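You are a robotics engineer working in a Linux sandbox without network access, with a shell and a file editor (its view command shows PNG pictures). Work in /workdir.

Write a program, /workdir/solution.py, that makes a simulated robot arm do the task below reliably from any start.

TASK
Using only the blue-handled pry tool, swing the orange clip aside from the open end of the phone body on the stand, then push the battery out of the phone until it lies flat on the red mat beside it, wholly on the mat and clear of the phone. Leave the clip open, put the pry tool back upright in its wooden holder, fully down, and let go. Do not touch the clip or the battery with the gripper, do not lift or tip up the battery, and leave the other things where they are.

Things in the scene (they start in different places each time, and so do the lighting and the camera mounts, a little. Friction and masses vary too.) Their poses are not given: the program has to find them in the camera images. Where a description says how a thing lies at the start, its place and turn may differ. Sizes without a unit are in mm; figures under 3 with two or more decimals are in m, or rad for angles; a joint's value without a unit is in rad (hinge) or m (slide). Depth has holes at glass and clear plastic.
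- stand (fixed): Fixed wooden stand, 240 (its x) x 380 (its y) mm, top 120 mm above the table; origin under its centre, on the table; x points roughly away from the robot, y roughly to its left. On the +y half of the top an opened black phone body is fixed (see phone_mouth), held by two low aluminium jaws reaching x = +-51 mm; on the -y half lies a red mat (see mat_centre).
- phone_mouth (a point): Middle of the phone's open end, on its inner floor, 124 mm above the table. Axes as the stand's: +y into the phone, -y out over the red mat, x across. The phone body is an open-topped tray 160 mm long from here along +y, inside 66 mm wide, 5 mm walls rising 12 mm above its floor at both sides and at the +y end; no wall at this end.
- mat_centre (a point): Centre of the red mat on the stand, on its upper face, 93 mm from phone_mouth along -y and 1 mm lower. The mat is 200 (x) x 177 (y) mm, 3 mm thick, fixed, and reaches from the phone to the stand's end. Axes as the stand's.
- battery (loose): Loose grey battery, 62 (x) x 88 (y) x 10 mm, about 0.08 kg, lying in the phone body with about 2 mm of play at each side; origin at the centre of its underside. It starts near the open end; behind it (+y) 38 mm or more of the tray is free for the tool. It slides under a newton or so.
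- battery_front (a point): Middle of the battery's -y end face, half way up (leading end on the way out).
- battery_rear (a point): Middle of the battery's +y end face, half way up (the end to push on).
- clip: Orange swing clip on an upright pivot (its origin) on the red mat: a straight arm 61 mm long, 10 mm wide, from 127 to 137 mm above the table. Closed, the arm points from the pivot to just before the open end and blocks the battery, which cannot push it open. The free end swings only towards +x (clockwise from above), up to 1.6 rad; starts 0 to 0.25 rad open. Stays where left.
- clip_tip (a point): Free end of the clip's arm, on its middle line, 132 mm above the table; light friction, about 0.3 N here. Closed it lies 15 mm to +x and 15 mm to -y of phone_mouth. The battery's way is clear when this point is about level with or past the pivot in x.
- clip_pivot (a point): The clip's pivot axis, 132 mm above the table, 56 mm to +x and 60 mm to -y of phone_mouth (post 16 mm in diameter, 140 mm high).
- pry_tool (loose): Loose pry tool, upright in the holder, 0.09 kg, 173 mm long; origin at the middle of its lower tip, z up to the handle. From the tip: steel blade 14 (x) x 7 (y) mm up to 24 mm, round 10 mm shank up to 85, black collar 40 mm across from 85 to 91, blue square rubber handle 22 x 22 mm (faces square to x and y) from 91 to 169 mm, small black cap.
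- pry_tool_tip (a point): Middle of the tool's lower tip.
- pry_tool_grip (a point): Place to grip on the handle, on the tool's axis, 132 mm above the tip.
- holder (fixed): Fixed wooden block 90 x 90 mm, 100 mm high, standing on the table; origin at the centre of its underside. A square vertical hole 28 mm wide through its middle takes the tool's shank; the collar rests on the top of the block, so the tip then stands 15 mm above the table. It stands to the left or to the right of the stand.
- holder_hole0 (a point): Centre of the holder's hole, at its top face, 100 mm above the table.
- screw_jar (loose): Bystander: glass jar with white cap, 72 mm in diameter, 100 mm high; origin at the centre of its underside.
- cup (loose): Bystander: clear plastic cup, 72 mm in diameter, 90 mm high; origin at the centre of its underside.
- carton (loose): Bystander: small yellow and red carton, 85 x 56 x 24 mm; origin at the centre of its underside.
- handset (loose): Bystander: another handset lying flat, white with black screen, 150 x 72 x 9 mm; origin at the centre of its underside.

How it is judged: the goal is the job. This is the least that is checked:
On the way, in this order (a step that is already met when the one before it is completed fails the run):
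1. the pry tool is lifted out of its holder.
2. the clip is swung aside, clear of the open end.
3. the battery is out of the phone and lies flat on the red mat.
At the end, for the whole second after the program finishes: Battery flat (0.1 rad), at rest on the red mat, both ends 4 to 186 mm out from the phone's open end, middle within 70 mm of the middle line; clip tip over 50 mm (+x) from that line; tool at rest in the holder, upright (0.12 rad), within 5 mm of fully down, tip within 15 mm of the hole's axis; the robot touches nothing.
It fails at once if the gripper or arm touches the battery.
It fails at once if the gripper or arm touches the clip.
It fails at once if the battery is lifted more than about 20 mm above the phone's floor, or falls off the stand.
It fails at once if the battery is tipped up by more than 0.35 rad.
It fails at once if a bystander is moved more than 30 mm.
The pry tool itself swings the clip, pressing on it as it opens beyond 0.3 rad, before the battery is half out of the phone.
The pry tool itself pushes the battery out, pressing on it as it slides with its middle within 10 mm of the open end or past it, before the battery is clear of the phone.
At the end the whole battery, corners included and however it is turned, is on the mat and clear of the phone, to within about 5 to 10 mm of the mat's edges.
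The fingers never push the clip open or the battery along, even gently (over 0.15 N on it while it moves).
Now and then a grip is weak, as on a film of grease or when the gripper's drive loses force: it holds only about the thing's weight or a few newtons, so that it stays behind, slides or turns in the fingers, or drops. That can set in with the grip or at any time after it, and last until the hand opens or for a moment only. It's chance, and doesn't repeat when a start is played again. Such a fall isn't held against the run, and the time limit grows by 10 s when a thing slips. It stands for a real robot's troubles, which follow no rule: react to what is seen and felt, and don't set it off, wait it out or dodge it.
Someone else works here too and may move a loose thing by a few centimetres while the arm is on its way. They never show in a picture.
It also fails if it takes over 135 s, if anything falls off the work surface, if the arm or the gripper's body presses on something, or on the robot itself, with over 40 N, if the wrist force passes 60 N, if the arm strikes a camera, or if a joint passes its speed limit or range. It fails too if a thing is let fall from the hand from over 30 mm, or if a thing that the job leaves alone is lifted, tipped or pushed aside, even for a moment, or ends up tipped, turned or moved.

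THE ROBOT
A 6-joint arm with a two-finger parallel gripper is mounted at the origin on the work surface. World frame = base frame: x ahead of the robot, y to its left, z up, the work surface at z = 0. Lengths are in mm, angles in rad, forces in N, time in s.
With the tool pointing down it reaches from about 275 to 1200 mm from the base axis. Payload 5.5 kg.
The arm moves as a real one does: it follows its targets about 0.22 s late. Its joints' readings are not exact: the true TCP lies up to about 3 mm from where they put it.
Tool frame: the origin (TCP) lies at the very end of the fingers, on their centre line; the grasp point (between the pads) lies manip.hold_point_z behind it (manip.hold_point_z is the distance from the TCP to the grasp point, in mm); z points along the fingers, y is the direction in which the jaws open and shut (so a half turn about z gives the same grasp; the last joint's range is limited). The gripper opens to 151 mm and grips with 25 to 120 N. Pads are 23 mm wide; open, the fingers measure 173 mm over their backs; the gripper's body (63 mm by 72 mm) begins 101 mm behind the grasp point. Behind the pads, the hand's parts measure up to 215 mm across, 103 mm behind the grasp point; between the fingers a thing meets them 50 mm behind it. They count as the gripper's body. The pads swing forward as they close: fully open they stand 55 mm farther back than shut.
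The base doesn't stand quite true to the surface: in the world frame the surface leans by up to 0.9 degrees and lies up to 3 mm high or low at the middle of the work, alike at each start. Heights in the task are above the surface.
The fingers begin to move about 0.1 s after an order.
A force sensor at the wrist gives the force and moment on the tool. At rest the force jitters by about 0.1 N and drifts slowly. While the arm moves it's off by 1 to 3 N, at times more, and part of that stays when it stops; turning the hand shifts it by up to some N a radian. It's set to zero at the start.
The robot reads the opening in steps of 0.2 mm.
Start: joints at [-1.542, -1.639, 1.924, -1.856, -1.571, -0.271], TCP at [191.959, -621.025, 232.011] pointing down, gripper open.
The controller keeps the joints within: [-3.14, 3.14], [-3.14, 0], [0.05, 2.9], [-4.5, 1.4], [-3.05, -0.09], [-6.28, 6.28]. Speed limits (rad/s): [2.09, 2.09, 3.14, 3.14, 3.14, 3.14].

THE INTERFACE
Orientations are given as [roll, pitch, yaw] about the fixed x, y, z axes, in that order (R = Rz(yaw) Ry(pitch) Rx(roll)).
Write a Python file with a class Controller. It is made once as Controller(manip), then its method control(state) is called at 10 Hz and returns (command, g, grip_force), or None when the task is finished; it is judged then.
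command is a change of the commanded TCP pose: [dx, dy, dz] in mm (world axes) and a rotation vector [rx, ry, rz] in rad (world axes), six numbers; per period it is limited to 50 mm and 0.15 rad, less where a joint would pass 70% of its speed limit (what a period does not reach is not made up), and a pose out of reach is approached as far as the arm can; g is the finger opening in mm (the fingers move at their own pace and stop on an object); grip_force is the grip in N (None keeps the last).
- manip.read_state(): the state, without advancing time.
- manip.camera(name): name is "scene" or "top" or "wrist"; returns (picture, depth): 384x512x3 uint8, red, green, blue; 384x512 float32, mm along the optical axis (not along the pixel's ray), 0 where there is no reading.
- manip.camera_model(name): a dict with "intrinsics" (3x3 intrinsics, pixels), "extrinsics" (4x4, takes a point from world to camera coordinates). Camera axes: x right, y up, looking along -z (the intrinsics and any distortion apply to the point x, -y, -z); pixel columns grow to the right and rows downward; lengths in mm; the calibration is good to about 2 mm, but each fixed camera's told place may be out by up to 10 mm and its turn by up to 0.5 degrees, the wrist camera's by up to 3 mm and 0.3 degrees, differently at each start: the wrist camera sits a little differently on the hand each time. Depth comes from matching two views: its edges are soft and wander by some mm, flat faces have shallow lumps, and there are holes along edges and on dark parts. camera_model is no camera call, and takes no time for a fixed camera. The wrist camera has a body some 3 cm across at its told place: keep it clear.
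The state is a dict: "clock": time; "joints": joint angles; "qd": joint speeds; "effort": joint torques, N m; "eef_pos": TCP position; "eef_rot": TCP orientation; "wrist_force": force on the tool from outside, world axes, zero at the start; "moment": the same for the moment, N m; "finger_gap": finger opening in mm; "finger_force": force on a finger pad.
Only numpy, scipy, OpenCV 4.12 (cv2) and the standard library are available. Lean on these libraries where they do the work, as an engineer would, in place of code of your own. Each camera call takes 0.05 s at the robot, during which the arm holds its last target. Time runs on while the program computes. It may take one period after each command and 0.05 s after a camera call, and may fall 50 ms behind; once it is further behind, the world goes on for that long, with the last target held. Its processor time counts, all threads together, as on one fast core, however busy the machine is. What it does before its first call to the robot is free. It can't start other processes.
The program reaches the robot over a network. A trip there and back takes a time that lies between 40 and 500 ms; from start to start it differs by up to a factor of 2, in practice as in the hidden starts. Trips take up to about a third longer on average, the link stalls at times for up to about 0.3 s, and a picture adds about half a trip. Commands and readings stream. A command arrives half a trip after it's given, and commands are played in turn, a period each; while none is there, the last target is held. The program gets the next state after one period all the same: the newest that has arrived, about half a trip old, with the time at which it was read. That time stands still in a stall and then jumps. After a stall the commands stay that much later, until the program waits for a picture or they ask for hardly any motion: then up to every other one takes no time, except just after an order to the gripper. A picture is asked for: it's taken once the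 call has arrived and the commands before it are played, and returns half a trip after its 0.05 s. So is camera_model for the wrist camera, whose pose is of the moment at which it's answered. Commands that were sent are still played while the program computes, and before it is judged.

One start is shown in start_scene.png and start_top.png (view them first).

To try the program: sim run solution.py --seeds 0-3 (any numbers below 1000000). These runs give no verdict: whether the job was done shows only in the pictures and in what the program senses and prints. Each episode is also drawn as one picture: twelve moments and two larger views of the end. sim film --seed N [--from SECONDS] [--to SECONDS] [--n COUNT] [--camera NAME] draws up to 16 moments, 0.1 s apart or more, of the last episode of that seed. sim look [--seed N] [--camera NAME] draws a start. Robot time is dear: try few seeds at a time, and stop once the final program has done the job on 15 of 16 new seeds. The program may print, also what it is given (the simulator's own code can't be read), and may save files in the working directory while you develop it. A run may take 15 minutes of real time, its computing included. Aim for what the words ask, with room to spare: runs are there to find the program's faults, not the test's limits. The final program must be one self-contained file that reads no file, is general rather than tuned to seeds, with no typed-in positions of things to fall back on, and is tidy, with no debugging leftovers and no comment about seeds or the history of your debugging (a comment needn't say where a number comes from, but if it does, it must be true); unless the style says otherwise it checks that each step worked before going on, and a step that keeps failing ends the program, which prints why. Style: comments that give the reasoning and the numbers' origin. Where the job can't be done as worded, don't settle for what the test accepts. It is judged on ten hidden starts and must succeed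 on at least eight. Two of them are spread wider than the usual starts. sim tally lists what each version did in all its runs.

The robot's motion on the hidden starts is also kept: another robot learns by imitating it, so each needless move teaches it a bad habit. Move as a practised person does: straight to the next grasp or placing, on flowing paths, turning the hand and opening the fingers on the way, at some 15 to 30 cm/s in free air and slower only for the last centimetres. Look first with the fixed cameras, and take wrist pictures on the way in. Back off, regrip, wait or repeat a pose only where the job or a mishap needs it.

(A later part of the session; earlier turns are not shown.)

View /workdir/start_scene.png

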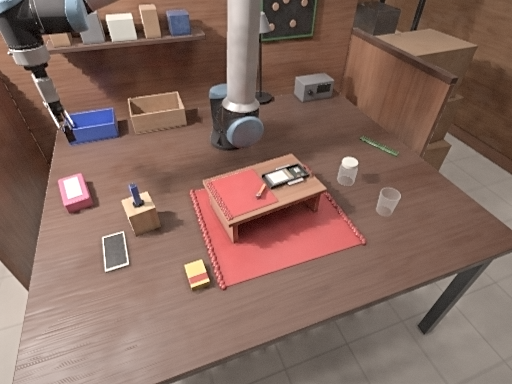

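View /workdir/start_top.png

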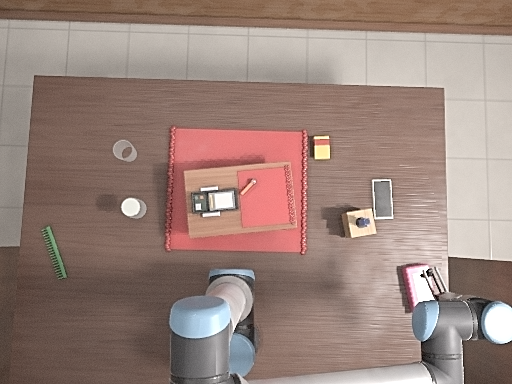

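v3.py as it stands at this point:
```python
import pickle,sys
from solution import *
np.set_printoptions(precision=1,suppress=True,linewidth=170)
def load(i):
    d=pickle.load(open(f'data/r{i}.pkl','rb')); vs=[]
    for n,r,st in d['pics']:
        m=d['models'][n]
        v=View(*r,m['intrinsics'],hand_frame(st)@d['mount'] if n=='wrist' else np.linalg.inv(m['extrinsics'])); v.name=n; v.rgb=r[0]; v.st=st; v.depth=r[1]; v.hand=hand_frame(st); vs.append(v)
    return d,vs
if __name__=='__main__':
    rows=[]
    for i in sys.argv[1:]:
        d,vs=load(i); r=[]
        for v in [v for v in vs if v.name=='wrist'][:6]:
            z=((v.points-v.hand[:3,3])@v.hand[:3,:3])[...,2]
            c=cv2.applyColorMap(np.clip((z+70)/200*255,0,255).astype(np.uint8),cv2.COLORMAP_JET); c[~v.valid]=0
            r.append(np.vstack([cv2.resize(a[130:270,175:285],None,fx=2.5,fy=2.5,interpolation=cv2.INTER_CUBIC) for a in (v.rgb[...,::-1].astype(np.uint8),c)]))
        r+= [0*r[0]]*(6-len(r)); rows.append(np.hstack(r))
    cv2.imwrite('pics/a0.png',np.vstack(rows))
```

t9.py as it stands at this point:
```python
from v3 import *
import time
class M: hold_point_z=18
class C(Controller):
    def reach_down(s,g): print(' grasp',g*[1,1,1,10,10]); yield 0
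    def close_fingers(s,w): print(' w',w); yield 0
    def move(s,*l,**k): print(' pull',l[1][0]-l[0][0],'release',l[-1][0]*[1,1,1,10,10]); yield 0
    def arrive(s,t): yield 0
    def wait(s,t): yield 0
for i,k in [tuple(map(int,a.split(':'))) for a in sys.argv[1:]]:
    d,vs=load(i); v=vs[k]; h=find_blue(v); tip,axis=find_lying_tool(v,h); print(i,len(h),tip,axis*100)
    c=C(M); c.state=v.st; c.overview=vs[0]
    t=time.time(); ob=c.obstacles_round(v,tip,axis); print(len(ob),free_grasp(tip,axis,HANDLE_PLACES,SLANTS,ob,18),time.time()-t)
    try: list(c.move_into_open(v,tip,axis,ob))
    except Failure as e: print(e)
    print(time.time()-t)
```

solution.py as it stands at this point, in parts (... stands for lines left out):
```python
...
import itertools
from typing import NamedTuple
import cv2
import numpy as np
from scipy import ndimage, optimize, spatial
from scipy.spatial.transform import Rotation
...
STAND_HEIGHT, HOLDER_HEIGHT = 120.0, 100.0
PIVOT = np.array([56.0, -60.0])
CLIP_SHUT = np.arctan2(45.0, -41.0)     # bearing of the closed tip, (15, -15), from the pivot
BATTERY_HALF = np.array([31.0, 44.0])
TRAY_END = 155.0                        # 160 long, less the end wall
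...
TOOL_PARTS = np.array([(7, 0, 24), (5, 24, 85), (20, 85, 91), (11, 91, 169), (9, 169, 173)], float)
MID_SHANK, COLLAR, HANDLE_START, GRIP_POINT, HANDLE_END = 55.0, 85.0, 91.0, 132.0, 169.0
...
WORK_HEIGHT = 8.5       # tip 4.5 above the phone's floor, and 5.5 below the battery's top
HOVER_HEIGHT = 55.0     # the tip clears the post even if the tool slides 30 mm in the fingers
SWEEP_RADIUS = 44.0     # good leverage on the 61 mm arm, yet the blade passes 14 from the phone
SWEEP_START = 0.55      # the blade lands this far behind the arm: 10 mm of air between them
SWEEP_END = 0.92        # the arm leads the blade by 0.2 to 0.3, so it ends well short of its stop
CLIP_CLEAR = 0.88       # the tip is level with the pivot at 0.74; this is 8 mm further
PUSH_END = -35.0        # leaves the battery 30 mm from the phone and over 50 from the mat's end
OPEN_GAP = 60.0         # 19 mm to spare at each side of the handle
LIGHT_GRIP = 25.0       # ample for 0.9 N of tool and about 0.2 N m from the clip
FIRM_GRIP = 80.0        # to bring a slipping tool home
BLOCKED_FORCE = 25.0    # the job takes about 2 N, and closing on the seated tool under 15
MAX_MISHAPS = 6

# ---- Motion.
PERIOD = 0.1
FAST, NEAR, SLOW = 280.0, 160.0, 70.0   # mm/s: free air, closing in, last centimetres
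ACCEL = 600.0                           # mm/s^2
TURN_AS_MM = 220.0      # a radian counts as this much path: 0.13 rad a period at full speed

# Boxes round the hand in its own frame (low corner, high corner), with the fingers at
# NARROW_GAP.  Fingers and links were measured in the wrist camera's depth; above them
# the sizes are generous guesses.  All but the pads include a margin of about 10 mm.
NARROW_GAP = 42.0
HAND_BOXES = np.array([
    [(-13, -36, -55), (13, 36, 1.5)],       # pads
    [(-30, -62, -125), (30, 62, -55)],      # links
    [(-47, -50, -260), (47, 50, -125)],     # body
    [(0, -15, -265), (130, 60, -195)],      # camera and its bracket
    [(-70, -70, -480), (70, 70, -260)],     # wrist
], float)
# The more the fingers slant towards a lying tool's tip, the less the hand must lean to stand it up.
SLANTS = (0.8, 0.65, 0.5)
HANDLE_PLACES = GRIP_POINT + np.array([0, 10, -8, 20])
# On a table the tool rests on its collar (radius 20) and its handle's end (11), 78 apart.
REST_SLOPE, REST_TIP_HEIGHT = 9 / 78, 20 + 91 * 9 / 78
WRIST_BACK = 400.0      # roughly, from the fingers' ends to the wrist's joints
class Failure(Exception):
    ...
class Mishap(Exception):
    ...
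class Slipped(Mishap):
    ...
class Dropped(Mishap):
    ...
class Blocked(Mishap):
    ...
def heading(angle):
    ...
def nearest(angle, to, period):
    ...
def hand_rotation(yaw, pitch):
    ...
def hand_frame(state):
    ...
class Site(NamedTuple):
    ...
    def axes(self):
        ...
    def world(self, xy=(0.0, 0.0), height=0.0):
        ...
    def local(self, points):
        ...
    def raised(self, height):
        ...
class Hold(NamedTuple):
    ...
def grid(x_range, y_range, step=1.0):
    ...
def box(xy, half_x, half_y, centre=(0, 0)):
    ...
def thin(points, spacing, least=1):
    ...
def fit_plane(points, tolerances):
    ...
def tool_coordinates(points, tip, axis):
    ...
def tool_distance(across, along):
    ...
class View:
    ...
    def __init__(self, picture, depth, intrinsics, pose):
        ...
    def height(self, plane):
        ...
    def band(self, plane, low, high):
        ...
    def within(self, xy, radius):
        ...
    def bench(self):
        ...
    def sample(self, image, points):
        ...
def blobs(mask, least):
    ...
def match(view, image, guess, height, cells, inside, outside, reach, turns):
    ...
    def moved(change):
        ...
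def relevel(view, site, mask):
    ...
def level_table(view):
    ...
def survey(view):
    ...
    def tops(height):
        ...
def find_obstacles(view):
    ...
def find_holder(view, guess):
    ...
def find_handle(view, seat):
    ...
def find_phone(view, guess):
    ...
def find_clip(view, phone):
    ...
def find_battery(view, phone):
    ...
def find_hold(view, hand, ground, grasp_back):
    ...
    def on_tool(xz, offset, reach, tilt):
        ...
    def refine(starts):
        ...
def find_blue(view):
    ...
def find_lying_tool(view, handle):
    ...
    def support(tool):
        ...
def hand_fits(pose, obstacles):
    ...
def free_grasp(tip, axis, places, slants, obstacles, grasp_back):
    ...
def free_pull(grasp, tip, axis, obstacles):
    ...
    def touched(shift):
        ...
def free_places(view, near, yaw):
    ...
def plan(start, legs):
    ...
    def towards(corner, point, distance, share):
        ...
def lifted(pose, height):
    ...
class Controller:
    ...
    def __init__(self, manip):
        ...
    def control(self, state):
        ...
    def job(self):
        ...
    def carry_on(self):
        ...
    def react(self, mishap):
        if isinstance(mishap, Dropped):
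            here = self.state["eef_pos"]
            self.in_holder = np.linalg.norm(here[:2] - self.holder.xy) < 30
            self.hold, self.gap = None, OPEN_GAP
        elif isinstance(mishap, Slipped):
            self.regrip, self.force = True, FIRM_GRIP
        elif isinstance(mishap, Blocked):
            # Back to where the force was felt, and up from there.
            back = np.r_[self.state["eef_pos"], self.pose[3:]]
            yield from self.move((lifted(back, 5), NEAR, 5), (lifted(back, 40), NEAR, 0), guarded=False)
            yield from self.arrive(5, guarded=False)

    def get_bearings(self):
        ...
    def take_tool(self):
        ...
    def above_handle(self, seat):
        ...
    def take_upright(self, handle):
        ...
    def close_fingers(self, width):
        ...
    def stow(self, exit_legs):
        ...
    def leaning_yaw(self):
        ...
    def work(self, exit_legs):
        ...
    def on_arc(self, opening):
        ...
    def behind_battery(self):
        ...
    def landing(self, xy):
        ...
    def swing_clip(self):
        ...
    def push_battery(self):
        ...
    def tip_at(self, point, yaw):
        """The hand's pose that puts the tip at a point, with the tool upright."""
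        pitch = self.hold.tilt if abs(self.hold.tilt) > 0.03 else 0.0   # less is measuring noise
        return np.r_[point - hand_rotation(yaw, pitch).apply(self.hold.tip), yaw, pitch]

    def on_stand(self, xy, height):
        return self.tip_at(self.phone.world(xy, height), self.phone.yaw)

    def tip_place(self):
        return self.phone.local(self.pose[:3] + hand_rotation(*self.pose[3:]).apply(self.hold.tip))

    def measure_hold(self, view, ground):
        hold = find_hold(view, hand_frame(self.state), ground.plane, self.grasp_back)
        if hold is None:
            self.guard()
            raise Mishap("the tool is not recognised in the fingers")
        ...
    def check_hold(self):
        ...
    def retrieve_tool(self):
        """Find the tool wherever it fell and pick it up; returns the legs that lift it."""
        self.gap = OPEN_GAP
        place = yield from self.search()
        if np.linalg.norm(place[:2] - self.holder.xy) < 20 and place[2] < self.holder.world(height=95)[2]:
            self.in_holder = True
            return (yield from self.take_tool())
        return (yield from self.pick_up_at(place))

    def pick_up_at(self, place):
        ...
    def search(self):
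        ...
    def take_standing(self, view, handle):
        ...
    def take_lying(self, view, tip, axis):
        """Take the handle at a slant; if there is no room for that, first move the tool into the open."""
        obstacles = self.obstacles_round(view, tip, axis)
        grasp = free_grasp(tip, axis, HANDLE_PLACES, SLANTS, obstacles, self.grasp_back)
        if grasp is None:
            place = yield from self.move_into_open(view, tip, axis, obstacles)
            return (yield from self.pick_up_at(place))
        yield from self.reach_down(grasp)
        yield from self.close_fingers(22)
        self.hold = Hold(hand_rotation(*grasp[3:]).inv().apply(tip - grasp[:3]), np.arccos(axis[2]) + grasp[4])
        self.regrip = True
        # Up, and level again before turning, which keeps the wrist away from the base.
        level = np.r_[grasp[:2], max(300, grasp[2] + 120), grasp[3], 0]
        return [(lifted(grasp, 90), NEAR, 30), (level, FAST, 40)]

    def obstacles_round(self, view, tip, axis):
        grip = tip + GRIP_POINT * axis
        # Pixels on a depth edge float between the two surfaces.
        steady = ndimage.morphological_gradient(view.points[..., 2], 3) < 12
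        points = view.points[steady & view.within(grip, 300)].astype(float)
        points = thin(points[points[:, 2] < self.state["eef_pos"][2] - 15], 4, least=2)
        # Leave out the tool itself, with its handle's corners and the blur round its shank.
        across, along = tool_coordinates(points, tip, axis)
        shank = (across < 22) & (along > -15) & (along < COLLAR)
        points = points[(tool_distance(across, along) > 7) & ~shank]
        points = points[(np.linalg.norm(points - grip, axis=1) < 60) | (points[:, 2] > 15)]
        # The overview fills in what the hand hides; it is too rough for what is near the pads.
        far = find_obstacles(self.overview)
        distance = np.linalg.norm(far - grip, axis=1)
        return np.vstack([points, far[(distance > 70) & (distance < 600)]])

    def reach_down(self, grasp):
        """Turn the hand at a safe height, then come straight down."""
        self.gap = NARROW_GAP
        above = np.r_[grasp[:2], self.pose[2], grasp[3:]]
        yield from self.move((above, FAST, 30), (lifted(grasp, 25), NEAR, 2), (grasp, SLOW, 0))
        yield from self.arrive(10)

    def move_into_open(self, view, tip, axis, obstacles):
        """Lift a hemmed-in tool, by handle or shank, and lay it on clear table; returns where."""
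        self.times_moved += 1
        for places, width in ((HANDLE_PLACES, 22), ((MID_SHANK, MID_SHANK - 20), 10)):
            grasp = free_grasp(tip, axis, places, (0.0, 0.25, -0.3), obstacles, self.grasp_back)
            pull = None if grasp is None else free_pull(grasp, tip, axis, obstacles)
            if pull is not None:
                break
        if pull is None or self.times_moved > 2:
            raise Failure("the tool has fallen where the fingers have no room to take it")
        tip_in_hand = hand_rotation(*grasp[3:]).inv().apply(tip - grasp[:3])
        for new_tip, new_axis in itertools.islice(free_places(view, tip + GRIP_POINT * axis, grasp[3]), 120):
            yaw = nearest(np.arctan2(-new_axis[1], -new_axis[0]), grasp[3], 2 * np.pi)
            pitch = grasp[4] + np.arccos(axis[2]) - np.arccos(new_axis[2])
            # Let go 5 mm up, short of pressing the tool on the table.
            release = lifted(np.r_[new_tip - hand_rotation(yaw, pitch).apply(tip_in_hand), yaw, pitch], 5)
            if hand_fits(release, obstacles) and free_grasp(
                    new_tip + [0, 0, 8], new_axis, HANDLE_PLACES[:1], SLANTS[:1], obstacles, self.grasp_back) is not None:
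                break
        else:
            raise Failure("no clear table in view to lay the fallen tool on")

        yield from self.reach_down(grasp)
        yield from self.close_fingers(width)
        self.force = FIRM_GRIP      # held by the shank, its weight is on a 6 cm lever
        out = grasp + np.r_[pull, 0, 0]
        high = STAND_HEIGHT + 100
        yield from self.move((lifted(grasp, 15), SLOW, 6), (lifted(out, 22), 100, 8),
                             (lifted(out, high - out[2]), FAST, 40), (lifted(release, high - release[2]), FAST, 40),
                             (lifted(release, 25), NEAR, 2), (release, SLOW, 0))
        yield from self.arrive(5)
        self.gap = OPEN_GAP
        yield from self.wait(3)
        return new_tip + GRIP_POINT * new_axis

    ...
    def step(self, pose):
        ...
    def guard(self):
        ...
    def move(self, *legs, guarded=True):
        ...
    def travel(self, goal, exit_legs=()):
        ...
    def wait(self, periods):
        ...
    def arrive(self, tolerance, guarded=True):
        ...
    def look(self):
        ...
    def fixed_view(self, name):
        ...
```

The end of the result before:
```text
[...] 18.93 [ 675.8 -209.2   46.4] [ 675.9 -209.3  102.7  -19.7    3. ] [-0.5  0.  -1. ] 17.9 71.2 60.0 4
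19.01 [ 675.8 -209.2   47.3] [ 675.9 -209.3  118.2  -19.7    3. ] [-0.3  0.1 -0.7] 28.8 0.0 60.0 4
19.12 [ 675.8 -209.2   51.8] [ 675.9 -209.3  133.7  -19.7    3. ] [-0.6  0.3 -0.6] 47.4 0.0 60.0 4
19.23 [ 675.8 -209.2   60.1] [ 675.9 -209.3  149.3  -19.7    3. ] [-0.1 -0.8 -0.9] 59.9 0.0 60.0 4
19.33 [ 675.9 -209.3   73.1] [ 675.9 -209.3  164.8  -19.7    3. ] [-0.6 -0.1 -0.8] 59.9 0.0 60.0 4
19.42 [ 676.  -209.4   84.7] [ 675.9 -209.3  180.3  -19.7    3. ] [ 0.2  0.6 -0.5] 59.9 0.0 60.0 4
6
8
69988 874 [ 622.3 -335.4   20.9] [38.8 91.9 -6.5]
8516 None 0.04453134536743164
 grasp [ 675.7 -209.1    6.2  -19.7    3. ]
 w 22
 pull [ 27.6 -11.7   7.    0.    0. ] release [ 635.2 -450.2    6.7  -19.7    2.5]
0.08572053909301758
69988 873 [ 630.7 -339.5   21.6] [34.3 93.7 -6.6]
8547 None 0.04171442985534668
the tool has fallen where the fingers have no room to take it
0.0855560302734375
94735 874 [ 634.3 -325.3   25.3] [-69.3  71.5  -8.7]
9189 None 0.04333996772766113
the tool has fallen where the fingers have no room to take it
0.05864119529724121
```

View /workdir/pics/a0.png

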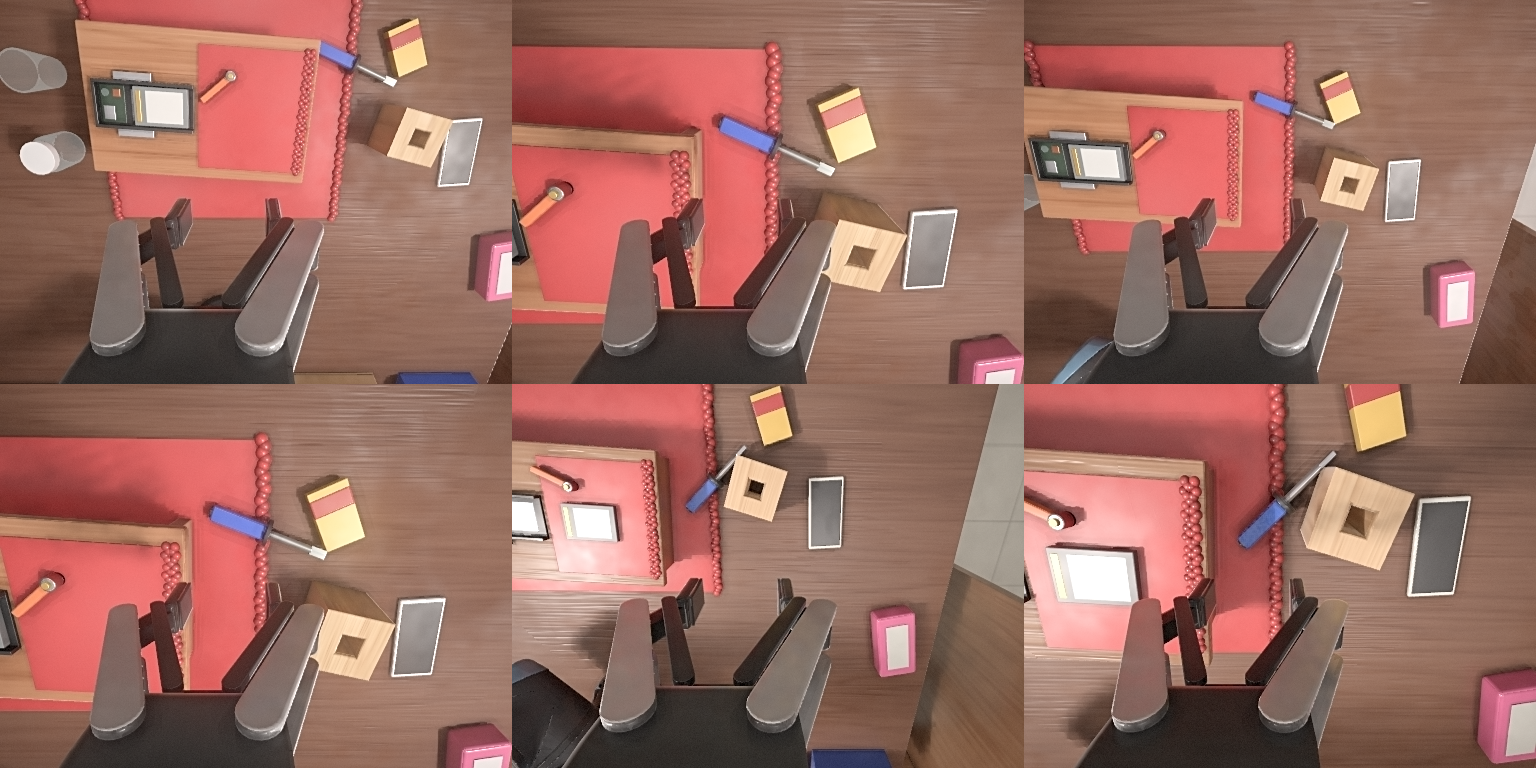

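```bash
cd /workdir; python3 - <<'E'
s=open('solution.py').read()
def rep(a,b):
    global s
    assert s.count(a)==1,a
    s=s.replace(a,b)
def between(a,b,new):
    global s
    i=s.index(a); j=s.index(b,i); s=s[:i]+new+s[j:]
rep("FIRM_GRIP = 80.0        # to bring a slipping tool home","FIRM_GRIP = 45.0        # for a slipping tool; set in the air only, as it pushes the pads forward")
rep("All but the pads include a margin of about 10 mm.\nNARROW_GAP = 42.0","All but the pads' ends have 4 mm or more to spare.\nNARROW_GAP = 36.0")
rep("""    [(-13, -36, -55), (13, 36, 1.5)],       # pads
    [(-30, -62, -125), (30, 62, -55)],      # links
    [(-47, -50, -260), (47, 50, -125)],     # body
""","""    [(-15, -33, -40), (15, 33, 1.5)],       # pads
    [(-18, -42, -55), (18, 42, -40)],       # their joints
    [(-26, -52, -125), (26, 52, -55)],      # links
    [(-42, -44, -260), (42, 44, -125)],     # body
""")
between("        # The overview fills in","    def reach_down",'''        # The overview is rough, so it only fills in what this view can neither confirm nor rule out.
        far = find_obstacles(self.overview)
        eye = view.pose[:3, 3]
        seen = view.sample(np.linalg.norm(view.points - eye, axis=-1), far)[0]
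        hidden = seen < np.linalg.norm(far - eye, axis=1) - 25
        distance = np.linalg.norm(far - grip, axis=1)
        return np.vstack([points, far[hidden & (distance > 70) & (distance < 600)]])

''')
between("        self.force = FIRM_GRIP      # held by","        self.gap = OPEN_GAP\n        yield from self.wait(3)",'''        # Unguarded from here on: breaking off would mean letting the tool go in mid-air.
        yield from self.move((lifted(grasp, 15), SLOW, 0), guarded=False)
        self.force = FIRM_GRIP      # held by the shank, its weight is on a long lever
        out = grasp + np.r_[pull, 0, 0]
        high = STAND_HEIGHT + 100
        yield from self.move((lifted(out, 22), 100, 8), (lifted(out, high - out[2]), FAST, 40),
                             (lifted(release, high - release[2]), FAST, 40),
                             (lifted(release, 25), NEAR, 2), (release, SLOW, 0), guarded=False)
        yield from self.arrive(5, guarded=False)
''')
rep("""            self.regrip, self.force = True, FIRM_GRIP
""","""            self.regrip = True
            if self.tip_position()[2] > self.phone.world(height=22)[2]:
                self.force = FIRM_GRIP
""")
rep('''    def tip_place(self):
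        return self.phone.local(self.pose[:3] + hand_rotation(*self.pose[3:]).apply(self.hold.tip))
''','''    def tip_position(self):
        return self.pose[:3] + hand_rotation(*self.pose[3:]).apply(self.hold.tip)

    def tip_place(self):
        return self.phone.local(self.tip_position())
''')
rep("(0.0, 0.25, -0.3)","(0.0, 0.25, -0.25, -0.5)")
open('solution.py','w').write(s)
E
sed -i "s/def move(s,\*l,\*\*k): print(.*/def move(s,*l,**k): print(' move',l[0][0][:3],'->',l[-1][0]*[1,1,1,10,10]); yield 0/" t9.py
python3 t9.py 69988:3 69988:5 94735:-1 92129:3 5132:3 81487:3
```

```text
69988 874 [ 622.3 -335.4   20.9] [38.8 91.9 -6.5]
7122 None 0.04715466499328613
 grasp [ 643.7 -284.8    4.4  -19.7   -0. ]
 w 10
 move [ 643.7 -284.8   19.4] -> [ 643.7 -284.8   19.4  -19.7    0. ]
 move [ 632.  -312.4   26.4] -> [ 603.3 -525.9    9.   -19.7   -0.5]
Traceback (most recent call last):
  File "/workdir/t9.py", line 14, in <module>
    try: list(c.move_into_open(v,tip,axis,ob))
         ~~~~^^^^^^^^^^^^^^^^^^^^^^^^^^^^^^^^^
  File "/workdir/solution.py", line 972, in move_into_open
    yield from self.arrive(5, guarded=False)
               ~~~~~~~~~~~^^^^^^^^^^^^^^^^^^
TypeError: C.arrive() got an unexpected keyword argument 'guarded'
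```

```bash
cd /workdir; sed -i "s/def arrive(s,t)/def arrive(s,t,**k)/" t9.py
python3 t9.py 69988:3 69988:5 94735:-1 92129:3 5132:3 81487:3; wc solution.py; grep -n "^def \|^    def \|^class " solution.py | awk '{print $2,$3}' | sort | uniq -d; sed -n '545,$p' solution.py
```

```text
69988 874 [ 622.3 -335.4   20.9] [38.8 91.9 -6.5]
7122 None 0.04920625686645508
 grasp [ 643.7 -284.8    4.4  -19.7   -0. ]
 w 10
 move [ 643.7 -284.8   19.4] -> [ 643.7 -284.8   19.4  -19.7    0. ]
 move [ 632.  -312.4   26.4] -> [ 603.3 -525.9    9.   -19.7   -0.5]
0.09142303466796875
69988 873 [ 630.7 -339.5   21.6] [34.3 93.7 -6.6]
7149 None 0.0472874641418457
 grasp [ 676.  -215.8    2.8  -19.2   -0. ]
 w 22
 move [ 676.  -215.8   17.8] -> [ 676.  -215.8   17.8  -19.2    0. ]
 move [ 648.6 -228.    24.8] -> [755.5 -17.1   9.6 -19.2  -0.5]
0.07341551780700684
94735 874 [ 634.3 -325.3   25.3] [-69.3  71.5  -8.7]
7535 None 0.04776453971862793
the tool has fallen where the fingers have no room to take it
0.0669097900390625
92129 912 [ 557.3 -338.1   23.7] [13.3 98.9 -6.9]
7903 None 0.047823190689086914
 grasp [ 574.8 -207.6    7.6  -17.    -0. ]
 w 22
 move [ 574.8 -207.6   22.6] -> [ 574.8 -207.6   22.6  -17.     0. ]
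 move [ 550.7 -225.5   29.6] -> [694.6 -88.8  14.9 -17.   -0.5]
0.06903958320617676
5132 710 [469.3 315.2  41. ] [ -1.3 -99.1 -13.2]
7245 None 0.04449129104614258
 grasp [467.5 187.8  12.2  15.6   2.5]
 w 22
 move [467.5 187.8  27.2] -> [467.5 187.8  27.2  15.6   2.5]
 move [467.9 217.8  34.2] -> [507.6 348.5  11.9  15.6   2.7]
0.06872320175170898
81487 938 [415.5 286.2  37.7] [ 17.3 -97.6 -13.4]
6887 None 0.047002315521240234
 grasp [438.4 156.7  13.2  17.5   5. ]
 w 22
 move [438.4 156.7  28.2] -> [438.4 156.7  28.2  17.5   5. ]
 move [438.4 156.7  35.2] -> [398.3  37.4  16.9  17.5   5.2]
0.07305765151977539
 1037  6526 51176 solution.py
def __init__(self,
    def towards(corner, point, distance, share):
        return corner + (point - corner) * min(share, distance / max(np.linalg.norm(point - corner), 1e-6))

    for i, (_, speed, rounding) in enumerate(legs, 1):
        corner, last = corners[i], i == len(legs)
        enter = corner if last else towards(corner, path[-1], rounding, 1.0)
        n = int(np.linalg.norm(enter - path[-1])) + 1
        path += list(np.linspace(path[-1], enter, n + 1)[1:])
        limit += [speed] * n
        if not last:                                # a quadratic Bezier curve round the corner
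            leave = towards(corner, corners[i + 1], rounding, 0.6)
            n = int(np.linalg.norm(leave - enter)) + 2
            t = np.linspace(0, 1, n + 1)[1:, None]
            path += list((1 - t) ** 2 * enter + 2 * t * (1 - t) * corner + t ** 2 * leave)
            limit += list(np.linspace(speed, legs[i][1], n))
    path, limit = np.array(path), np.array(limit)
    distinct = np.r_[True, np.linalg.norm(np.diff(path, axis=0), axis=1) > 1e-4]
    path, limit = path[distinct], limit[distinct]
    if len(path) < 4:
        return path[-1:] / scale

    # Slow down for bends, then bound the acceleration along the path, forwards and backwards.
    steps = np.diff(path, axis=0)
    ds = np.linalg.norm(steps, axis=1)
    bend = np.linalg.norm(np.diff(steps / ds[:, None], axis=0), axis=1) / ((ds[1:] + ds[:-1]) / 2)
    limit[1:-1] = np.minimum(limit[1:-1], np.sqrt(1.5 * ACCEL / np.maximum(bend, 1e-9)))
    limit[-1] = 0.0
    gain = 2 * ACCEL * np.r_[0, np.cumsum(ds)]
    squared = np.minimum.accumulate(limit ** 2 - gain) + gain
    squared = np.minimum.accumulate((squared + gain)[::-1])[::-1] - gain
    speed = np.sqrt(np.maximum(squared, 0))
    times = np.r_[0, np.cumsum(2 * ds / (speed[1:] + speed[:-1]))]
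    ticks = np.linspace(0, times[-1], int(np.ceil(times[-1] / PERIOD)) + 1)[1:]
    return np.stack([np.interp(ticks, times, column) for column in path.T], 1) / scale


def lifted(pose, height):
    return pose + [0, 0, height, 0, 0]


# ======================================================================== acting

class Controller:
    """Runs the job as a generator that yields one command per period."""

    def __init__(self, manip):
        self.manip = manip
        self.grasp_back = manip.hold_point_z
        self.state = self.pose = None       # newest reading; pose last commanded
        self.gap, self.force = OPEN_GAP, LIGHT_GRIP
        self.wrist_intrinsics = self.wrist_mount = None
        self.overview = None                # the fixed camera's view of the start
        self.phone = self.holder = None
        self.hold = None                    # None while the hand is empty
        self.regrip = False                 # the hold is only good for taking the tool home
        self.in_holder = True               # where to look for the tool first
        self.times_moved = 0                # how often a fallen tool was moved into the open
        self.clip = 0.0
        self.battery = None
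        self.battery_out = False
        self.steps = self.job()

    def control(self, state):
        self.state = state
        try:
            return next(self.steps, None)
        except Failure as why:
            print("Stopped:", why)
            return None

    # ---- The job.

    def job(self):
        self.get_bearings()
        for _ in range(MAX_MISHAPS):
            try:
                yield from self.carry_on()
                print("Done: clip open, battery on the mat, tool in its holder.")
                return
            except Mishap as mishap:
                reason = str(mishap)
                print(f"At {self.state['clock']:.1f} s: {reason}")
                yield from self.react(mishap)
        raise Failure(f"{MAX_MISHAPS} mishaps, the last: {reason}")

    def carry_on(self):
        """Do what remains to be done; undisturbed, that is one pass through this loop."""
        while True:
            exit_legs = []
            if self.hold is None:
                exit_legs = yield from self.take_tool()
            if not self.regrip and not self.battery_out:
                exit_legs = yield from self.work(exit_legs)
            yield from self.stow(exit_legs)
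            if self.battery_out:
                return

    def react(self, mishap):
        if isinstance(mishap, Dropped):
            here = self.state["eef_pos"]
            self.in_holder = np.linalg.norm(here[:2] - self.holder.xy) < 30
            self.hold, self.gap = None, OPEN_GAP
        elif isinstance(mishap, Slipped):
            self.regrip = True
            if self.tip_position()[2] > self.phone.world(height=22)[2]:
                self.force = FIRM_GRIP
        elif isinstance(mishap, Blocked):
            # Back to where the force was felt, and up from there.
            back = np.r_[self.state["eef_pos"], self.pose[3:]]
            yield from self.move((lifted(back, 5), NEAR, 5), (lifted(back, 40), NEAR, 0), guarded=False)
            yield from self.arrive(5, guarded=False)

    def get_bearings(self):
        self.pose = np.r_[self.state["eef_pos"], self.state["eef_rot"][2], 0.0]
        model = self.manip.camera_model("wrist")
        self.wrist_intrinsics = model["intrinsics"]
        self.wrist_mount = np.linalg.inv(model["extrinsics"] @ hand_frame(self.state))
        for name in ("top", "scene", "top"):
            view = self.fixed_view(name)
            self.overview = self.overview or view
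            stand, holder = survey(view)
            # The phone's mouth is at the middle of the stand, to within the survey's error.
            self.phone, self.holder = self.phone or stand, self.holder or holder
            if self.phone and self.holder:
                return
        raise Failure("the fixed cameras do not show the " + ("holder" if self.phone else "stand"))

    # ---- Taking the tool and putting it back.

    def take_tool(self):
        """Grasp the tool; returns the legs that lift it clear, to be joined to the next move."""
        if not self.in_holder:
            return (yield from self.retrieve_tool())
        yield from self.travel(self.above_handle(self.holder))
        view = yield from self.look()
        holder = find_holder(view, self.holder)
        if holder is None:
            raise Mishap("the holder is not recognised")
        self.holder = holder
        handle = find_handle(view, holder)
        if handle is None:
            self.in_holder = False
            raise Mishap("the tool is not standing in its holder")
        return (yield from self.take_upright(handle))

    def above_handle(self, seat):
        """The fingers' ends 37 mm above the cap, where the camera sees past them to the holder."""
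        return np.r_[seat.world(height=125), seat.yaw, 0]

    def take_upright(self, handle):
        # The stand's y is roughly the world's, so the jaws close on the faces parallel to the
        # blade: the battery then meets the blade's flat, and its push bears square on a pad.
        yaw = nearest(handle.yaw, 0, np.pi / 2)
        grasp = np.r_[handle.world(height=GRIP_POINT - COLLAR - self.grasp_back), yaw, 0]
        yield from self.move((lifted(grasp, 68), NEAR, 20), (lifted(grasp, 15), NEAR, 2), (grasp, SLOW, 0))
        yield from self.close_fingers(22)
        self.hold, self.regrip = Hold(np.array([0, 0, GRIP_POINT - self.grasp_back]), 0.0), False
        # The path bends away only when the tip is 20 mm out of the hole, above jar and cup.
        return [(lifted(grasp, COLLAR + 70), 220, 50)]

    def close_fingers(self, width):
        """Close on a part of the tool, and once more if the grip does not build up."""
        for _ in range(2):
            self.gap, self.force = 0.0, LIGHT_GRIP
            for _ in range(18):
                yield from self.wait(1)
                if self.state["finger_force"] > 0.6 * LIGHT_GRIP:
                    break
            gap = self.state["finger_gap"]
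            if width - 6 < gap < width * 1.5 and self.state["finger_force"] > 0.6 * LIGHT_GRIP:
                return
            self.gap = NARROW_GAP
            yield from self.wait(12)
        raise Mishap(f"no firm grip on the tool (fingers {gap:.0f} mm apart)")

    def stow(self, exit_legs):
        """Stand the tool in the holder, let go, and see that it is fully down."""
        yaw = self.holder.yaw if abs(self.hold.tilt) < 0.3 else self.leaning_yaw()
        # A hand that leans far has to come lower to get the holder into its picture.
        hover = HOVER_HEIGHT if abs(self.hold.tilt) < 0.6 else 28
        yield from self.travel(self.tip_at(self.holder.world(height=hover), yaw), exit_legs)
        view = yield from self.look()
        self.holder = find_holder(view, self.holder) or self.holder
        self.measure_hold(view, self.holder.raised(8))
        # Half a millimetre short of seated: the arm is stiff, some 10 N/mm.
        seated = self.tip_at(self.holder.world(height=0.5 - COLLAR), yaw)
        yield from self.move((lifted(seated, COLLAR + 15), NEAR, 12), (lifted(seated, 15), NEAR, 2),
                             (seated, SLOW, 0))
        yield from self.arrive(5)
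        self.hold, self.gap, self.in_holder = None, OPEN_GAP, True
        yield from self.wait(2)     # the fingers start after 0.1 s, the arm after 0.2 s
        # Withdraw along the fingers until they are clear of the cap.
        away = seated - np.r_[hand_rotation(*seated[3:]).apply([0, 0, 65]), 0, 0]
        self.holder = self.holder._replace(yaw=nearest(self.holder.yaw, 0, np.pi / 2))
        yield from self.move((away, 220, 25), (self.above_handle(self.holder), 220, 0), guarded=False)
        if self.battery_out:        # otherwise the look before the next grasp checks this
            handle = find_handle((yield from self.look()), self.holder)
            if handle is None or np.linalg.norm(handle.xy - self.holder.xy) > 13:
                raise Mishap("the tool is not seated in its holder")

    def leaning_yaw(self):
        """For a tool held askew the hand must lean: away from the base, or as near that as is free."""
        obstacles = find_obstacles(self.overview)
        obstacles = obstacles[np.linalg.norm(obstacles[:, :2] - self.holder.xy, axis=1) > 45]
        outward = np.arctan2(self.holder.xy[1], self.holder.xy[0])
        for turn in (0, 0.3, -0.3, 0.6, -0.6, 0.9, -0.9, 1.3, -1.3):
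            if hand_fits(self.tip_at(self.holder.world(height=-COLLAR), outward + turn), obstacles):
                return outward + turn
        raise Failure("no room at the holder for the leaning hand")

    # ---- Clip and battery.

    def work(self, exit_legs):
        """Open the clip and push the battery out; returns the legs that leave the stand."""
        first = self.on_arc(self.clip - SWEEP_START) if self.clip < CLIP_CLEAR else self.behind_battery()
        yield from self.travel(self.on_stand(first, HOVER_HEIGHT), exit_legs)
        pushed = False
        for _ in range(6):
            view = yield from self.look()
            self.measure_hold(view, self.phone.raised(24))
            if not pushed:      # after the push, the tool may be due home anyway
                self.check_hold()
            self.phone = find_phone(view, self.phone)
            self.clip = find_clip(view, self.phone)
            self.battery = find_battery(view, self.phone)
            # The mat is 200 wide and runs from 4.5 to 181.5 out; ask for 8 mm to spare.
            on_mat = box(self.battery, 92, 80, (0, -93)).all()
            if self.clip > CLIP_CLEAR and on_mat:
                self.battery_out = True
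                # Leave the battery's end face as the tool rises, so as not to drag on it.
                return [(self.on_stand(self.tip_place() + [0, 7], HOVER_HEIGHT + 5), NEAR, 25)]
            self.check_hold()
            pushed = self.clip > CLIP_CLEAR
            if pushed:
                yield from self.push_battery()
            else:
                yield from self.swing_clip()
        raise Failure("the battery does not come out" if self.clip > CLIP_CLEAR else "the clip does not open")

    def on_arc(self, opening):
        return PIVOT + SWEEP_RADIUS * heading(CLIP_SHUT - opening)

    def behind_battery(self):
        """Midway in the free part of the tray, but no more than 24 mm behind the battery."""
        rear = self.battery[:, 1].max()
        x = np.clip(self.battery[:, 0].mean(), -18, 18)
        return np.array([x, min(rear + 24, (rear + TRAY_END) / 2)])

    def landing(self, xy):
        """Legs that bring the tip down at a place on the stand, over anything on the way."""
        legs = []
        here = self.tip_place()
        if np.linalg.norm(here - xy) > 30:
            legs = [(self.on_stand(here, HOVER_HEIGHT), NEAR, 15), (self.on_stand(xy, HOVER_HEIGHT), FAST, 20)]
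        return legs + [(self.on_stand(xy, 28), NEAR, 10), (self.on_stand(xy, WORK_HEIGHT), SLOW, 4)]

    def swing_clip(self):
        """Sweep round the pivot, so the blade does not slide on the arm, and go on to the battery."""
        arc = [self.on_arc(a) for a in np.linspace(self.clip - SWEEP_START, SWEEP_END, 5)]
        yield from self.move(*self.landing(arc[0]),
                             *[(self.on_stand(xy, WORK_HEIGHT), SLOW, 10) for xy in arc[1:-1]],
                             (self.on_stand(arc[-1], WORK_HEIGHT), SLOW, 2),
                             (self.on_stand(arc[-1] - [6, 0], HOVER_HEIGHT), NEAR, 25),
                             (self.on_stand(self.behind_battery(), HOVER_HEIGHT), FAST, 0))

    def push_battery(self):
        """One straight push through the battery's middle: slow until it is met, then steady."""
        x, y = self.behind_battery()
        rear = self.battery[:, 1].max()
        if rear < PUSH_END + 10:
            raise Failure("the battery is out of the phone but not wholly on the mat")
        yield from self.move(*self.landing(np.array([x, y])),
                             (self.on_stand((x, rear - 2), WORK_HEIGHT), SLOW, 4),
                             (self.on_stand((x, PUSH_END), WORK_HEIGHT), 120, 0))

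    # ---- The tool in the hand.

    def tip_at(self, point, yaw):
        """The hand's pose that puts the tip at a point, with the tool upright."""
        pitch = self.hold.tilt if abs(self.hold.tilt) > 0.03 else 0.0   # less is measuring noise
        return np.r_[point - hand_rotation(yaw, pitch).apply(self.hold.tip), yaw, pitch]

    def on_stand(self, xy, height):
        return self.tip_at(self.phone.world(xy, height), self.phone.yaw)

    def tip_position(self):
        return self.pose[:3] + hand_rotation(*self.pose[3:]).apply(self.hold.tip)

    def tip_place(self):
        return self.phone.local(self.tip_position())

    def measure_hold(self, view, ground):
        hold = find_hold(view, hand_frame(self.state), ground.plane, self.grasp_back)
        if hold is None:
            self.guard()
            raise Mishap("the tool is not recognised in the fingers")
        self.hold = hold

    def check_hold(self):
        """A grip that has given way once may do so again; small shifts are simply allowed for."""
        shift = np.linalg.norm(self.hold.tip - [0, 0, GRIP_POINT - self.grasp_back])
        if shift > 12 or abs(self.hold.tilt) > 0.08:
            raise Slipped(f"the tool has slipped (tip {shift:.0f} mm off, tilt {self.hold.tilt:.2f})")
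        if self.state["finger_force"] < 0.4 * self.force:
            raise Slipped("the grip has lost its force")

    # ---- A fallen tool.

    def retrieve_tool(self):
        """Find the tool wherever it fell and pick it up; returns the legs that lift it."""
        self.gap = OPEN_GAP
        place = yield from self.search()
        if np.linalg.norm(place[:2] - self.holder.xy) < 20 and place[2] < self.holder.world(height=95)[2]:
            self.in_holder = True
            return (yield from self.take_tool())
        return (yield from self.pick_up_at(place))

    def pick_up_at(self, place):
        # Set back a little, so that the fingers hide neither end of the tool.
        yield from self.travel(np.r_[place[0] - 25, place[1], max(place[2] + 130, 190), 0, 0])
        view = yield from self.look()
        handle = find_blue(view)
        if handle is None:
            raise Mishap("the fallen tool is not where it was seen")
        if box(self.phone.local(handle.mean(0)), 130, 200):
            self.battery_out = False        # it may have knocked the clip or the battery
        lying = find_lying_tool(view, handle)
        if lying is None:
            return (yield from self.take_standing(view, handle))
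        return (yield from self.take_lying(view, *lying))

    def search(self):
        """Look down from high above where the tool was lost, then with the fixed cameras."""
        x, y = self.state["eef_pos"][:2]
        # The second place takes the arm out of the fixed cameras' way.
        for xy in ((max(x - 60, 380), y), (380, np.copysign(500, -y))):
            yield from self.travel(np.r_[xy, 400, 0, 0])
            handle = find_blue((yield from self.look()))
            for name in ("top", "scene"):
                if handle is None:
                    handle = find_blue(self.fixed_view(name))
            if handle is not None:
                return np.median(handle, axis=0)
        raise Failure("the tool has fallen and is nowhere to be seen")

    def take_standing(self, view, handle):
        """The tool was left standing on its blade: take it as from the holder."""
        end = np.percentile(handle[:, 2], 90)
        xy = np.median(handle[handle[:, 2] > end - 6, :2], axis=0)
        site = find_handle(view, Site(xy, 0.0, np.array([0, 0, end - HANDLE_END + COLLAR])))
        if site is None:
            raise Mishap("the fallen tool's handle is not recognised")
        return (yield from self.take_upright(site))

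    def take_lying(self, view, tip, axis):
        """Take the handle at a slant; if there is no room for that, first move the tool into the open."""
        obstacles = self.obstacles_round(view, tip, axis)
        grasp = free_grasp(tip, axis, HANDLE_PLACES, SLANTS, obstacles, self.grasp_back)
        if grasp is None:
            place = yield from self.move_into_open(view, tip, axis, obstacles)
            return (yield from self.pick_up_at(place))
        yield from self.reach_down(grasp)
        yield from self.close_fingers(22)
        self.hold = Hold(hand_rotation(*grasp[3:]).inv().apply(tip - grasp[:3]), np.arccos(axis[2]) + grasp[4])
        self.regrip = True
        # Up, and level again before turning, which keeps the wrist away from the base.
        level = np.r_[grasp[:2], max(300, grasp[2] + 120), grasp[3], 0]
        return [(lifted(grasp, 90), NEAR, 30), (level, FAST, 40)]

    def obstacles_round(self, view, tip, axis):
        grip = tip + GRIP_POINT * axis
        # Pixels on a depth edge float between the two surfaces.
        steady = ndimage.morphological_gradient(view.points[..., 2], 3) < 12
        points = view.points[steady & view.within(grip, 300)].astype(float)
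        points = thin(points[points[:, 2] < self.state["eef_pos"][2] - 15], 4, least=2)
        # Leave out the tool itself, with its handle's corners and the blur round its shank.
        across, along = tool_coordinates(points, tip, axis)
        shank = (across < 22) & (along > -15) & (along < COLLAR)
        points = points[(tool_distance(across, along) > 7) & ~shank]
        points = points[(np.linalg.norm(points - grip, axis=1) < 60) | (points[:, 2] > 15)]
        # The overview is rough, so it only fills in what this view can neither confirm nor rule out.
        far = find_obstacles(self.overview)
        eye = view.pose[:3, 3]
        seen = view.sample(np.linalg.norm(view.points - eye, axis=-1), far)[0]
        hidden = seen < np.linalg.norm(far - eye, axis=1) - 25
        distance = np.linalg.norm(far - grip, axis=1)
        return np.vstack([points, far[hidden & (distance > 70) & (distance < 600)]])

    def reach_down(self, grasp):
        """Turn the hand at a safe height, then come straight down."""
        self.gap = NARROW_GAP
        above = np.r_[grasp[:2], self.pose[2], grasp[3:]]
        yield from self.move((above, FAST, 30), (lifted(grasp, 25), NEAR, 2), (grasp, SLOW, 0))
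        yield from self.arrive(10)

    def move_into_open(self, view, tip, axis, obstacles):
        """Lift a hemmed-in tool, by handle or shank, and lay it on clear table; returns where."""
        self.times_moved += 1
        for places, width in ((HANDLE_PLACES, 22), ((MID_SHANK, MID_SHANK - 20), 10)):
            grasp = free_grasp(tip, axis, places, (0.0, 0.25, -0.25, -0.5), obstacles, self.grasp_back)
            pull = None if grasp is None else free_pull(grasp, tip, axis, obstacles)
            if pull is not None:
                break
        if pull is None or self.times_moved > 2:
            raise Failure("the tool has fallen where the fingers have no room to take it")
        tip_in_hand = hand_rotation(*grasp[3:]).inv().apply(tip - grasp[:3])
        for new_tip, new_axis in itertools.islice(free_places(view, tip + GRIP_POINT * axis, grasp[3]), 120):
            yaw = nearest(np.arctan2(-new_axis[1], -new_axis[0]), grasp[3], 2 * np.pi)
            pitch = grasp[4] + np.arccos(axis[2]) - np.arccos(new_axis[2])
            # Let go 5 mm up, short of pressing the tool on the table.
            release = lifted(np.r_[new_tip - hand_rotation(yaw, pitch).apply(tip_in_hand), yaw, pitch], 5)
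            if hand_fits(release, obstacles) and free_grasp(
                    new_tip + [0, 0, 8], new_axis, HANDLE_PLACES[:1], SLANTS[:1], obstacles, self.grasp_back) is not None:
                break
        else:
            raise Failure("no clear table in view to lay the fallen tool on")

        yield from self.reach_down(grasp)
        yield from self.close_fingers(width)
        # Unguarded from here on: breaking off would mean letting the tool go in mid-air.
        yield from self.move((lifted(grasp, 15), SLOW, 0), guarded=False)
        self.force = FIRM_GRIP      # held by the shank, its weight is on a long lever
        out = grasp + np.r_[pull, 0, 0]
        high = STAND_HEIGHT + 100
        yield from self.move((lifted(out, 22), 100, 8), (lifted(out, high - out[2]), FAST, 40),
                             (lifted(release, high - release[2]), FAST, 40),
                             (lifted(release, 25), NEAR, 2), (release, SLOW, 0), guarded=False)
        yield from self.arrive(5, guarded=False)
        self.gap = OPEN_GAP
        yield from self.wait(3)
        return new_tip + GRIP_POINT * new_axis

    # ---- Moving and looking.

    def step(self, pose):
        turn = hand_rotation(*pose[3:]) * hand_rotation(*self.pose[3:]).inv()
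        command = np.r_[pose[:3] - self.pose[:3], turn.as_rotvec()]
        self.pose = pose
        return command, self.gap, self.force

    def guard(self):
        if self.hold is not None and self.state["finger_gap"] < 14:
            raise Dropped("the tool has left the fingers")
        force = np.linalg.norm(self.state["wrist_force"])
        if force > BLOCKED_FORCE:
            raise Blocked(f"{force:.0f} N at the wrist")

    def move(self, *legs, guarded=True):
        for pose in plan(self.pose, legs):
            if guarded:
                self.guard()
            yield self.step(pose)

    def travel(self, goal, exit_legs=()):
        """Cross free air to a pose, after the given legs or else after rising clear."""
        legs = list(exit_legs)
        if not legs and np.linalg.norm(goal[:2] - self.pose[:2]) > 30:
            # Above the stand's post with a tool in hand, above the tool in its holder without.
            clear = 225 if self.hold is None else STAND_HEIGHT + HOVER_HEIGHT + self.hold.tip[2]
            if self.pose[2] < clear - 10:
                legs = [(lifted(self.pose, clear - self.pose[2]), NEAR, 25)]
        start = legs[-1][0] if legs else self.pose
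        if abs(goal[4] - start[4]) > 0.5:       # lean only on arriving, when the turn is done
            legs.append((np.r_[goal[:2], max(goal[2], start[2]), goal[3], start[4]], FAST, 80))
        elif goal[2] < start[2] - 40:           # stay high until nearly there
            legs.append((np.r_[goal[:2], start[2], goal[3:]], FAST, 80))
        yield from self.move(*legs, (goal, FAST, 0))

    def wait(self, periods):
        for _ in range(periods):
            yield self.step(self.pose)

    def arrive(self, tolerance, guarded=True):
        """Hold the target until the readings, which come late, show the arm nearly there."""
        for _ in range(30):
            if guarded:
                self.guard()
            if np.linalg.norm(self.state["eef_pos"] - self.pose[:3]) < tolerance:
                return
            yield self.step(self.pose)
        raise Failure("the arm does not reach its target")

    def look(self):
        """A wrist picture.  It is taken a round trip after the last reading, by when the arm is at rest."""
        yield from self.wait(3)
        yield from self.arrive(20)
        images = self.manip.camera("wrist")
        self.state = self.manip.read_state()
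        return View(*images, self.wrist_intrinsics, hand_frame(self.state) @ self.wrist_mount)

    def fixed_view(self, name):
        model = self.manip.camera_model(name)
        return View(*self.manip.camera(name), model["intrinsics"], np.linalg.inv(model["extrinsics"]))
```

```bash
cd /workdir; python3 - <<'E'
s=open('solution.py').read()
def rep(a,b):
    global s
    assert s.count(a)==1,a
    s=s.replace(a,b)
def between(a,b,new):
    global s
    i=s.index(a); j=s.index(b,i); s=s[:i]+new+s[j:]
between("    def carry_on(self):","    def react(",'''    def carry_on(self):
        """Do what remains to be done.  Undisturbed, the second look into the holder ends it."""
        while True:
            exit_legs = []      # the way clear of the last place, joined to the next move
            if self.hold is None and not self.in_holder:
                exit_legs = yield from self.retrieve_tool()
            if self.hold is None:
                handle = yield from self.check_holder()
                if self.battery_out:
                    return
                exit_legs = yield from self.take_upright(handle)
            if not self.regrip and not self.battery_out:
                exit_legs = yield from self.work(exit_legs)
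            yield from self.stow(exit_legs)

''')
between("    def take_tool(self):","        view = yield from self.look()",'''    def check_holder(self):
        """Look at the holder from above; returns the handle of the tool, fully down in it."""
        yield from self.travel(self.above_handle(self.holder))
''')
rep('''        if handle is None:
            self.in_holder = False
            raise Mishap("the tool is not standing in its holder")
        return (yield from self.take_upright(handle))
''','''        # The shank has 9 mm of play each way, 13 into a corner.
        if handle is None or np.linalg.norm(handle.xy - holder.xy) > 15:
            self.in_holder = False
            raise Mishap("the tool is not standing in its holder")
        return handle
''')
rep("    def take_upright(self, handle):\n",'    def take_upright(self, handle):\n        """Grasp a standing tool from above; returns the legs that lift it clear."""\n')
between("        if self.battery_out:        # otherwise the look","\n    def leaning_yaw","")
rep('"""Stand the tool in the holder, let go, and see that it is fully down."""','"""Stand the tool in the holder, let go, and rise to where it can be checked."""')
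rep("        self.holder = self.holder._replace(yaw=nearest(self.holder.yaw, 0, np.pi / 2))\n","")
rep('''        if np.linalg.norm(place[:2] - self.holder.xy) < 20 and place[2] < self.holder.world(height=95)[2]:
            self.in_holder = True
            return (yield from self.take_tool())
''','''        if np.linalg.norm(place[:2] - self.holder.xy) < 20 and 40 < place[2] - self.holder.world()[2] < 90:
            self.in_holder = True       # it fell back into the hole
            return []
''')
rep('''        return None
    # Warm light''','''        return None
    if abs(np.percentile(view.height(seat.plane)[near_end], 75) - (end + 4)) > 4:   # the cap's top
        return None
    # Warm light''')
between("            self.gap, self.force = 0.0, LIGHT_GRIP\n","        raise Mishap(f\"no firm grip",'''            self.gap, self.force = 0.0, LIGHT_GRIP
            yield from self.wait_for(lambda: self.state["finger_gap"] < width + 6, 18)
            yield from self.wait_for(lambda: self.state["finger_force"] > 0.6 * LIGHT_GRIP, 5)
            gap = self.state["finger_gap"]
            if width - 6 < gap < width * 1.5 and self.state["finger_force"] > 0.6 * LIGHT_GRIP:
                return
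            self.gap = NARROW_GAP
            yield from self.wait_for(lambda: self.state["finger_gap"] > NARROW_GAP - 3, 18)
''')
rep('''    def arrive(self''','''    def wait_for(self, condition, most_periods):
        for _ in range(most_periods):
            if condition():
                return
            yield self.step(self.pose)

    def arrive(self''')
rep('''        first = self.on_arc(self.clip - SWEEP_START) if self.clip < CLIP_CLEAR else self.behind_battery()
''','''        clip_next = self.clip < CLIP_CLEAR or self.battery is None
        first = self.on_arc(self.clip - SWEEP_START) if clip_next else self.behind_battery()
''')
rep('''        if abs(goal[4] - start[4]) > 0.5: ''','''        line = goal - start
        share = np.clip(-start[:2] @ line[:2] / (line[:2] @ line[:2] + 1e-6), 0, 1)
        nearest_base = start + share * line
        if 0 < share < 1 and np.linalg.norm(nearest_base[:2]) < 330:    # the arm's reach ends at 275
            nearest_base[:2] *= 370 / np.linalg.norm(nearest_base[:2])
            nearest_base[2], nearest_base[4] = max(start[2], goal[2]), start[4]
            legs.append((nearest_base, FAST, 300))
        if abs(goal[4] - start[4]) > 0.5: ''')
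rep('''        raise Failure("the arm does not reach its target")''','''        self.pose = np.r_[self.state["eef_pos"], self.pose[3:]]    # motion that was cut short is not made up
        raise Mishap("the arm does not reach its target")''')
rep("(15, 33, 1.5)],       # pads","(15, 33, 4)],         # pads")
rep("All but the pads' ends have 4 mm or more to spare.","All have about 4 mm or more to spare.")
open('solution.py','w').write(s)
E
python3 t9.py 69988:3 69988:5 94735:-1 92129:3 5132:3 81487:3 88461:4 49472:4 13587:7 | grep -v move; cat > t10.py <<'E'
from v3 import *
import glob
np.set_printoptions(precision=2)
Q=[];D=[];C=[]
for f in glob.glob('data/r*.pkl'):
    d,vs=load(f[6:-4]); first={}
    for j,(st,p,g,n) in enumerate(d['log']): first.setdefault(n,j)
    for k,v in enumerate(vs):
        if v.name!='wrist' or k+1 not in first: continue
        Q.append(abs(v.st['qd']).max()); D.append(np.linalg.norm(v.st['eef_pos']-d['log'][first[k+1]-1][1][:3]))
    st,h=survey(vs[0]); h2=find_holder(vs[1],h); v=vs[1]
    m=v.band(h2.plane,74,96)&v.within(h2.xy,35); C.append((np.percentile(v.height(h2.plane)[m],75),*h.xy,*(h2.world()-h.world()),h2.yaw-h.yaw,find_handle(v,h2) is not None))
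print(len(Q),np.percentile(Q,[50,90,100])*100,np.percentile(D,[50,90,100])); C=np.array(C); print(C.min(0),C.max(0))
E
python3 t10.py
```

```text
69988 874 [ 622.3 -335.4   20.9] [38.8 91.9 -6.5]
7122 None 0.05481076240539551
 grasp [ 673.6 -214.     5.4  -19.7   -0. ]
 w 22
0.08963775634765625
69988 873 [ 630.7 -339.5   21.6] [34.3 93.7 -6.6]
7149 None 0.05059242248535156
 grasp [ 676.  -215.8    5.8  -19.2   -0. ]
 w 22
0.07995462417602539
94735 874 [ 634.3 -325.3   25.3] [-69.3  71.5  -8.7]
7535 None 0.04737377166748047
the tool has fallen where the fingers have no room to take it
0.06429934501647949
92129 912 [ 557.3 -338.1   23.7] [13.3 98.9 -6.9]
7903 None 0.05028414726257324
 grasp [ 573.7 -215.5    8.1  -17.    -0. ]
 w 22
0.07634258270263672
5132 710 [469.3 315.2  41. ] [ -1.3 -99.1 -13.2]
7245 None 0.051001787185668945
 grasp [467.5 187.8  12.2  15.6   2.5]
 w 22
0.07956290245056152
81487 938 [415.5 286.2  37.7] [ 17.3 -97.6 -13.4]
6887 None 0.04979109764099121
 grasp [438.4 156.7  16.2  17.5   5. ]
 w 22
0.07405567169189453
88461 1271 [ 441.9 -101.3  134. ] [68.6 72.2  9.1]
7550 [523.5 -15.3 147.5  -2.3  -0.8] 0.04229164123535156
 grasp [539.3   1.2 139.9 -23.3  -0. ]
 w 22
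0.10143375396728516
49472 1118 [ 518.6 -173.6  153.8] [ 23.5  96.5 -11.4]
8461 [546.6 -58.7 137.2  -1.8  -0.8] 0.04160928726196289
 grasp [547.8 -53.9 132.6 -18.1  -0. ]
 w 22
0.08568334579467773
13587 1088 [ 517.2 -180.2  128.5] [-51.7 -84.5 -13.6]
6254 [ 455.7 -280.8  103.     1.    -0.8] 0.04043006896972656
 grasp [ 453.1 -285.    98.7   10.2   -0. ]
 w 22
0.059088945388793945
149 [0.15 0.5  1.52] [0.11 0.25 0.71]
[  86.27  330.78 -429.69   -6.72  -23.14   -5.73   -0.17    1.  ] [ 87.17 585.17 420.18  17.97  10.88   2.54   0.08   1.  ]
```

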